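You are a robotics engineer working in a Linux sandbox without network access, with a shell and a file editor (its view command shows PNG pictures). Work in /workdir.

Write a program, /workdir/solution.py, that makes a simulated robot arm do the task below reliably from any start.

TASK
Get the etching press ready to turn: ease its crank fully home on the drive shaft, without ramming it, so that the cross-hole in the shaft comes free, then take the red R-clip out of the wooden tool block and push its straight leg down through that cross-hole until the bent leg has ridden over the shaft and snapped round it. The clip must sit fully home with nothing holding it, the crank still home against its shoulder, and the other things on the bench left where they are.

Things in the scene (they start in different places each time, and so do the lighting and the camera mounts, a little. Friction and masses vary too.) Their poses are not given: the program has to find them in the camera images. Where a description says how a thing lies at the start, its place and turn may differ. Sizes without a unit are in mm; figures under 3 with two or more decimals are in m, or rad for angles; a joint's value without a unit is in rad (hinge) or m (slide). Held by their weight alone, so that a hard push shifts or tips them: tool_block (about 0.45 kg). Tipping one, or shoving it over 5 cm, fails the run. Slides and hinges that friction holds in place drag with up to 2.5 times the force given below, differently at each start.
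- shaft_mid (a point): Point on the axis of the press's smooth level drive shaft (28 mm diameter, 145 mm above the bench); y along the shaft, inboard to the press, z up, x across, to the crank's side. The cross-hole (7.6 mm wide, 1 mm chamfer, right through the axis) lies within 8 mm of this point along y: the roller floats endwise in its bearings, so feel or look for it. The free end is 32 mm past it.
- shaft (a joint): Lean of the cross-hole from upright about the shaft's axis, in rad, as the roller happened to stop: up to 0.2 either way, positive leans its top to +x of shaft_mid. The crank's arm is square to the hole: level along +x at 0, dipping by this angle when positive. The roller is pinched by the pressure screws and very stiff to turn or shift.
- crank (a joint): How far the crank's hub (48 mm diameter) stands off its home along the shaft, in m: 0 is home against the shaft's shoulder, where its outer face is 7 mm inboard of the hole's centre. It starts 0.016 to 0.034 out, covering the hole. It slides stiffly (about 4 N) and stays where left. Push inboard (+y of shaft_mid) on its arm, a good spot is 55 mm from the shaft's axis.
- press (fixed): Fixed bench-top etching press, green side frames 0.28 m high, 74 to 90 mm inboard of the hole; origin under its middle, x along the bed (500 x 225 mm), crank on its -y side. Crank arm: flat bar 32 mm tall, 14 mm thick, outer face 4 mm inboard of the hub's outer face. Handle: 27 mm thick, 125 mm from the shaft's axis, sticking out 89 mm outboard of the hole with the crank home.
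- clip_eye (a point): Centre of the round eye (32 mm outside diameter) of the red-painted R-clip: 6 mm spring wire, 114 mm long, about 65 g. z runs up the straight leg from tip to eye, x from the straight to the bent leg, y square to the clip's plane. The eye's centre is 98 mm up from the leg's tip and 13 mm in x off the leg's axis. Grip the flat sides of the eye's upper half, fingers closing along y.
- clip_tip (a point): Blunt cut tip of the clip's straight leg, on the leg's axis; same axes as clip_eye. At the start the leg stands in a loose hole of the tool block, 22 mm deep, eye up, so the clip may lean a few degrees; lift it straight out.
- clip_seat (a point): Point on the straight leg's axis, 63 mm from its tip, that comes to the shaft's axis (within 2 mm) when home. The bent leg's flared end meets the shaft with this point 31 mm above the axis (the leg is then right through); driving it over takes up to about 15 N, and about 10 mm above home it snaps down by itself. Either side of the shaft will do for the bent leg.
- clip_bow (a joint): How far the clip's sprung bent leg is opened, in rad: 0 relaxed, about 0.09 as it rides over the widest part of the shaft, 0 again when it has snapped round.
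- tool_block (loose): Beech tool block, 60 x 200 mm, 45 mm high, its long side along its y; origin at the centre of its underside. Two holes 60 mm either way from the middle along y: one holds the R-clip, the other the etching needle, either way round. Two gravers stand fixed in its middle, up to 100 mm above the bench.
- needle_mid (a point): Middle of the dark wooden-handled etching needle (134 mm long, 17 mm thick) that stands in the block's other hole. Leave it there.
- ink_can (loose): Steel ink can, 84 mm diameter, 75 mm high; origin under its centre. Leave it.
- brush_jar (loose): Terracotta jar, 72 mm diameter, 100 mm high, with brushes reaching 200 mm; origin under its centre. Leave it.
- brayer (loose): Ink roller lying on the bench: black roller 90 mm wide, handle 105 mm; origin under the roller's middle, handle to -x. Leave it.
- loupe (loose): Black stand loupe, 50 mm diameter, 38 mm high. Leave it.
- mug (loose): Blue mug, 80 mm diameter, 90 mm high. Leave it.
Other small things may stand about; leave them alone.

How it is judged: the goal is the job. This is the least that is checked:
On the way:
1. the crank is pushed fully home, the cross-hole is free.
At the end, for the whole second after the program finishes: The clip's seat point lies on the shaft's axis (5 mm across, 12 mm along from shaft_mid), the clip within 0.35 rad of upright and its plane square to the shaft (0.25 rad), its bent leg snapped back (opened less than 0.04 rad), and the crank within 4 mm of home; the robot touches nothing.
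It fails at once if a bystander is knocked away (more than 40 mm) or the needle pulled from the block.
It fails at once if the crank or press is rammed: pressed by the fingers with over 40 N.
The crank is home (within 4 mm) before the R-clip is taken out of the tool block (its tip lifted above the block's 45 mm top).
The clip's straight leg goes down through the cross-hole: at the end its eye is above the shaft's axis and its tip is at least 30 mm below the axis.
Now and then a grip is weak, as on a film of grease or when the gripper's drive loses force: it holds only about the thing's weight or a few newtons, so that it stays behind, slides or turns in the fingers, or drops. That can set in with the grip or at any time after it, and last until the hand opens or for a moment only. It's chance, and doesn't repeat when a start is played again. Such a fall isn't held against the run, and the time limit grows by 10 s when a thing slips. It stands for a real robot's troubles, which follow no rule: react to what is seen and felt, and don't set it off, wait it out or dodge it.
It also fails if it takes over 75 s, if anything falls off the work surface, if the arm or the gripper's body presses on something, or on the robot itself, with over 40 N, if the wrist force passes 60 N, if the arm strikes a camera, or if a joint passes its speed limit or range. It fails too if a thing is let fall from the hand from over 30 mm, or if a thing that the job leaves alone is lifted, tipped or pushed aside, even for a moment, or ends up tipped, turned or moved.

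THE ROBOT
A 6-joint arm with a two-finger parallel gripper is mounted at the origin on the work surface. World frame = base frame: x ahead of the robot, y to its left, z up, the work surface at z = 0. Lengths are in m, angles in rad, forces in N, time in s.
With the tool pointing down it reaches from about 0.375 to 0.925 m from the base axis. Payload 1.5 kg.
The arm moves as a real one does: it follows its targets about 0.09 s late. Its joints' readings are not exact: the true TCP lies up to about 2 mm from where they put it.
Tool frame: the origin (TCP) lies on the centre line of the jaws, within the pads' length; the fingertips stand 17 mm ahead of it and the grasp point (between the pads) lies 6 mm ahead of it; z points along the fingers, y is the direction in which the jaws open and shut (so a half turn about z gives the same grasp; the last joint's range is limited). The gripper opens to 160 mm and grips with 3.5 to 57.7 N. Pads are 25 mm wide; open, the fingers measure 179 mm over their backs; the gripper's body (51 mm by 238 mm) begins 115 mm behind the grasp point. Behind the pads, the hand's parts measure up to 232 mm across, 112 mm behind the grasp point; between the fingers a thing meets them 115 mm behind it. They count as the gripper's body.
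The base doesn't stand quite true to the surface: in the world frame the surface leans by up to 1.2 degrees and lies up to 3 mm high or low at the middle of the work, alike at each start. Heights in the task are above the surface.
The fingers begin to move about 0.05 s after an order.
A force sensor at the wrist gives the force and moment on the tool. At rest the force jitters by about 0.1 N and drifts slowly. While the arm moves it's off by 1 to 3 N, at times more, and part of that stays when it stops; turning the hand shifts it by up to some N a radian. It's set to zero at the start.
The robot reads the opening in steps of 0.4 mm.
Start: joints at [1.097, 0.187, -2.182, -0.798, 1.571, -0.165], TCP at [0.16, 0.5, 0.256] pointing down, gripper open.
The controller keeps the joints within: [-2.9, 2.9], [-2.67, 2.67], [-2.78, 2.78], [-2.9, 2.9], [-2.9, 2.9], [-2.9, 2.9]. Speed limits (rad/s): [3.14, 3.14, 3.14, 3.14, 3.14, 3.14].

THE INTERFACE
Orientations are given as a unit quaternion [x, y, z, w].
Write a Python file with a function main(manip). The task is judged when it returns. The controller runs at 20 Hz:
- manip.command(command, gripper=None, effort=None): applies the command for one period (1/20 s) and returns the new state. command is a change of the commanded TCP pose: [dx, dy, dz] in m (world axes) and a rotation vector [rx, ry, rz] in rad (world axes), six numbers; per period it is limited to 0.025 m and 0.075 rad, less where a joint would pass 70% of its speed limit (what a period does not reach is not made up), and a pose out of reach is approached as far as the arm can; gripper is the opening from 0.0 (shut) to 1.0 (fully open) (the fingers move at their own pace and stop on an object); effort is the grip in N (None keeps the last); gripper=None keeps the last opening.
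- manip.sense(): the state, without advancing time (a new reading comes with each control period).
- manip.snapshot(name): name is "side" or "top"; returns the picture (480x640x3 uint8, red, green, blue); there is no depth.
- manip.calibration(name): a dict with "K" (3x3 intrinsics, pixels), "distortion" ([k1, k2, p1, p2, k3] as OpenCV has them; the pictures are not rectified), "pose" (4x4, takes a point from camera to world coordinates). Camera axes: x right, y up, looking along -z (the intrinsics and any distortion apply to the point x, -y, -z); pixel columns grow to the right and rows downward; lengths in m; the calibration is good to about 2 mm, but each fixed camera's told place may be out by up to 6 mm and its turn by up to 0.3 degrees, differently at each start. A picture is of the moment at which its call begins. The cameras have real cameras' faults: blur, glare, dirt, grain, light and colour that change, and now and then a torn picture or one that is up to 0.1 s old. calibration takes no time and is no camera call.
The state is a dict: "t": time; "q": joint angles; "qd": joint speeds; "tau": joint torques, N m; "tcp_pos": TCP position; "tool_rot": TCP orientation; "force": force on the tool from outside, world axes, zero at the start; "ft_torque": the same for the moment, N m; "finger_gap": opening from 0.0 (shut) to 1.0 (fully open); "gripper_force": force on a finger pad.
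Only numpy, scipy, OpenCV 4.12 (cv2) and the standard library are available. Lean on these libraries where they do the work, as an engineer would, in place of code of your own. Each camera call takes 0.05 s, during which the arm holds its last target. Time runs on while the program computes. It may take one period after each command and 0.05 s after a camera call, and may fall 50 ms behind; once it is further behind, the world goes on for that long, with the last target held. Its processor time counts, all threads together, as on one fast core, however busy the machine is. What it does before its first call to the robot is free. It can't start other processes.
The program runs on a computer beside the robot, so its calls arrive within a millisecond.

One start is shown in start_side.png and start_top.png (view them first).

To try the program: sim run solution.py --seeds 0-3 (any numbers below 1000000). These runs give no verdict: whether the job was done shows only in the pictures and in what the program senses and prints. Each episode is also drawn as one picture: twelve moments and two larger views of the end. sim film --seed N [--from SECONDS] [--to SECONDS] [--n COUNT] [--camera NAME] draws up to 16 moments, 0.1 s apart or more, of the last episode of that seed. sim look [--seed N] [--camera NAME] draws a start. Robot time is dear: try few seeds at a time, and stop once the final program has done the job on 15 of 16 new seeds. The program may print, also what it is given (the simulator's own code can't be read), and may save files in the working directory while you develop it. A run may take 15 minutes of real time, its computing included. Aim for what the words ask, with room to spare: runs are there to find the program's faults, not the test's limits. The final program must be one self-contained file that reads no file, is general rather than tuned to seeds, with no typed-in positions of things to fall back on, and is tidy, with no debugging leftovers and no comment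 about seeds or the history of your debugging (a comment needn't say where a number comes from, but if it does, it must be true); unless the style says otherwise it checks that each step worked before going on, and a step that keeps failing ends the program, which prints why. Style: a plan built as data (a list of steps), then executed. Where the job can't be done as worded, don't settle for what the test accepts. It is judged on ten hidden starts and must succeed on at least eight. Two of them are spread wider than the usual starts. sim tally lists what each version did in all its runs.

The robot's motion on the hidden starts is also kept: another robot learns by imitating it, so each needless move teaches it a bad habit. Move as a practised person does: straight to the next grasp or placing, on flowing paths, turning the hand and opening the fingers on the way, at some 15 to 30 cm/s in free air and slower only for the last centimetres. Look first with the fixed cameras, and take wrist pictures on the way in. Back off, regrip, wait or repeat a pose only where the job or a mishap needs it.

View /workdir/start_side.png

View /workdir/start_top.png

```bash
cd /workdir; ls -la; sim --help; sim run --help; sim look --help; sim film --help; nproc; python3 -c "import cv2,scipy,numpy;print(cv2.__version__,scipy.__version__,numpy.__version__)"; python3 -c "import matplotlib"
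```

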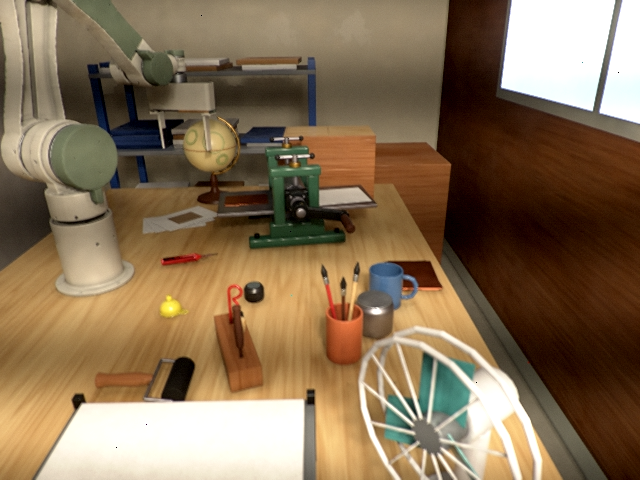

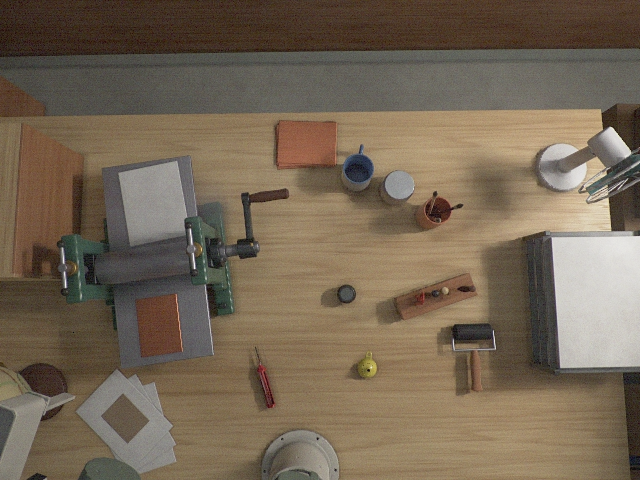

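```text
total 992
drwxr-xr-x  3 agent agent   4096 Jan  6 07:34 .
drwxr-xr-x 23 root  root    4096 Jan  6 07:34 ..
drwxr-xr-x  2 agent agent   4096 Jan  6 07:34 pics
-rw-r--r--  1 agent agent 435381 Jan  1  1970 start_side.png
-rw-r--r--  1 agent agent 562480 Jan  1  1970 start_top.png
usage: sim [-h] {run,look,film,tally} ...

positional arguments:
  {run,look,film,tally}

options:
  -h, --help            show this help message and exit
usage: sim run [-h] [--seeds SEEDS] [--film] program

positional arguments:
  program

options:
  -h, --help     show this help message and exit
  --seeds SEEDS
  --film
usage: sim look [-h] [--seed SEED] [--camera CAMERA]

options:
  -h, --help       show this help message and exit
  --seed SEED
  --camera CAMERA
usage: sim film [-h] [--seed SEED] [--from START] [--to STOP] [--n N]
                [--camera CAMERA]

options:
  -h, --help       show this help message and exit
  --seed SEED
  --from START
  --to STOP
  --n N
  --camera CAMERA
4
4.12.0 1.16.1 2.3.5
Traceback (most recent call last):
  File "<string>", line 1, in <module>
    import matplotlib
ModuleNotFoundError: No module named 'matplotlib'
```

```bash
cd /workdir; cat > probe.py <<'E'
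import numpy as np, cv2, pickle, time
def main(m):
    s=m.sense(); print(s)
    d={'s':s}
    for c in ('top','side'):
        k=m.calibration(c); print(c,k); d[c+'_cal']=k
        d[c]=[m.snapshot(c) for _ in range(4)]
    import os
    os.makedirs('data',exist_ok=True)
    n=len(os.listdir('data'))
    pickle.dump(d,open('data/p_%d.pkl'%int(time.time()*1000),'wb'))
E
time sim run probe.py --seeds 0-0; ls pics data; time sim look --seed 1; sim tally
```

```text
seed 0: ran (1.7 s)
  peaks (forces smoothed over 0.04 s; joint_speed as a share of its limit): {'wrist_N': 0.02, 'joint_speed': 0.0}
  printed:
    {'t': 0.0, 'q': array([ 1.09665946,  0.19248375, -2.18155831, -0.79190496,  1.57075265,
           -0.16522592]), 'qd': array([ 3.94148998e-04, -1.69482567e-04, -3.70787564e-04, -1.93721609e-04,
           -3.14859712e-04,  7.84260369e-05]), 'tau': array([ 4.70657030e-01, -3.18794230e+01,  2.15786779e+01, -4.96768426e+00,
            1.65667802e-02,  3.08189849e-03]), 'tcp_pos': array([0.15872224, 0.49834968, 0.25146216]), 'tool_rot': array([ 0.80745871,  0.58989683, -0.00505666,  0.00256586]), 'force': array([0., 0., 0.]), 'ft_torque': array([-2.97137958e-05, -4.18082600e-04,  2.52902513e-04]), 'gripper_force': 0.0, 'finger_gap': 1.0003750937734435}
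    top {'K': array([[461.06      ,   0.        , 322.1       ],
           [  0.        , 460.91333333, 239.18666667],
           [  0.        ,   0.        ,   1.        ]]), 'distortion': array([ 7.630e-03, -4.988e-02, -9.000e-05, -4.700e-04,  3.309e-02]), 'pose': array([[-0.0073968 ,  0.9870463 , -0.16026507,  0.41720929],
           [-0.9999249 , -0.00573474,  0.01083072, -0.07531127],
           [ 0.00977134,  0.16033315,  0.98701459,  1.23423269],
           [ 0.        ,  0.        ,  0.        ,  1.        ]])}
    side {'K': array([[463.11333333,   0.        , 319.70666667],
           [  0.        , 462.91333333, 245.06      ],
           [  0.        ,   0.        ,   1.        ]]), 'distortion': array([-7.390e-03, -5.318e-02, -5.800e-04,  2.000e-05,  3.621e-02]), 'pose': array([[ 0.99974735, -0.0211393 , -0.00763946,  0.59392762],
           [ 0.00131775,  0.39441059, -0.91893338, -1.13394566],
           [ 0.02243869,  0.91869114,  0.3943388 ,  0.5579334 ],
           [ 0.        ,  0.        ,  0.        ,  1.        ]])}
1 run
data:
p_1799220907161.pkl

pics:
picture: /workdir/pics/look_1.png
version 1, probe.py: 1 runs, on seeds 0; peak wrist force 0 N, highest fall 0 mm, largest shift of a thing to be left alone 0 mm
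The program as it stands hasn't run.

real	0m6.461s
user	0m0.020s
sys	0m0.012s

real	0m2.647s
user	0m0.032s
sys	0m0.004s
```

```bash
cd /workdir; for s in 2 3 4 5; do sim look --seed $s; done; sim look --seed 1 --camera top;  sim look --seed 1 --camera foo; ls -la pics; python3 -c "
import cv2;print(cv2.imread('pics/look_2.png').shape)"
```

View /workdir/pics/look_2.png

```text
picture: /workdir/pics/look_2.png
picture: /workdir/pics/look_3.png
picture: /workdir/pics/look_4.png
picture: /workdir/pics/look_5.png
picture: /workdir/pics/look_6.png
total 2724
drwxr-xr-x 2 agent agent   4096 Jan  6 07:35 .
drwxr-xr-x 4 agent agent   4096 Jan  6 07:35 ..
-rw-r--r-- 1 agent agent 443842 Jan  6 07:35 look_1.png
-rw-r--r-- 1 agent agent 435296 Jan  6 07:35 look_2.png
-rw-r--r-- 1 agent agent 449905 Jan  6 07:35 look_3.png
-rw-r--r-- 1 agent agent 601725 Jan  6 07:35 look_4.png
-rw-r--r-- 1 agent agent 465636 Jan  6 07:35 look_5.png
-rw-r--r-- 1 agent agent 376484 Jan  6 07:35 look_6.png
(480, 640, 3)
refused: cameras: side, top
```

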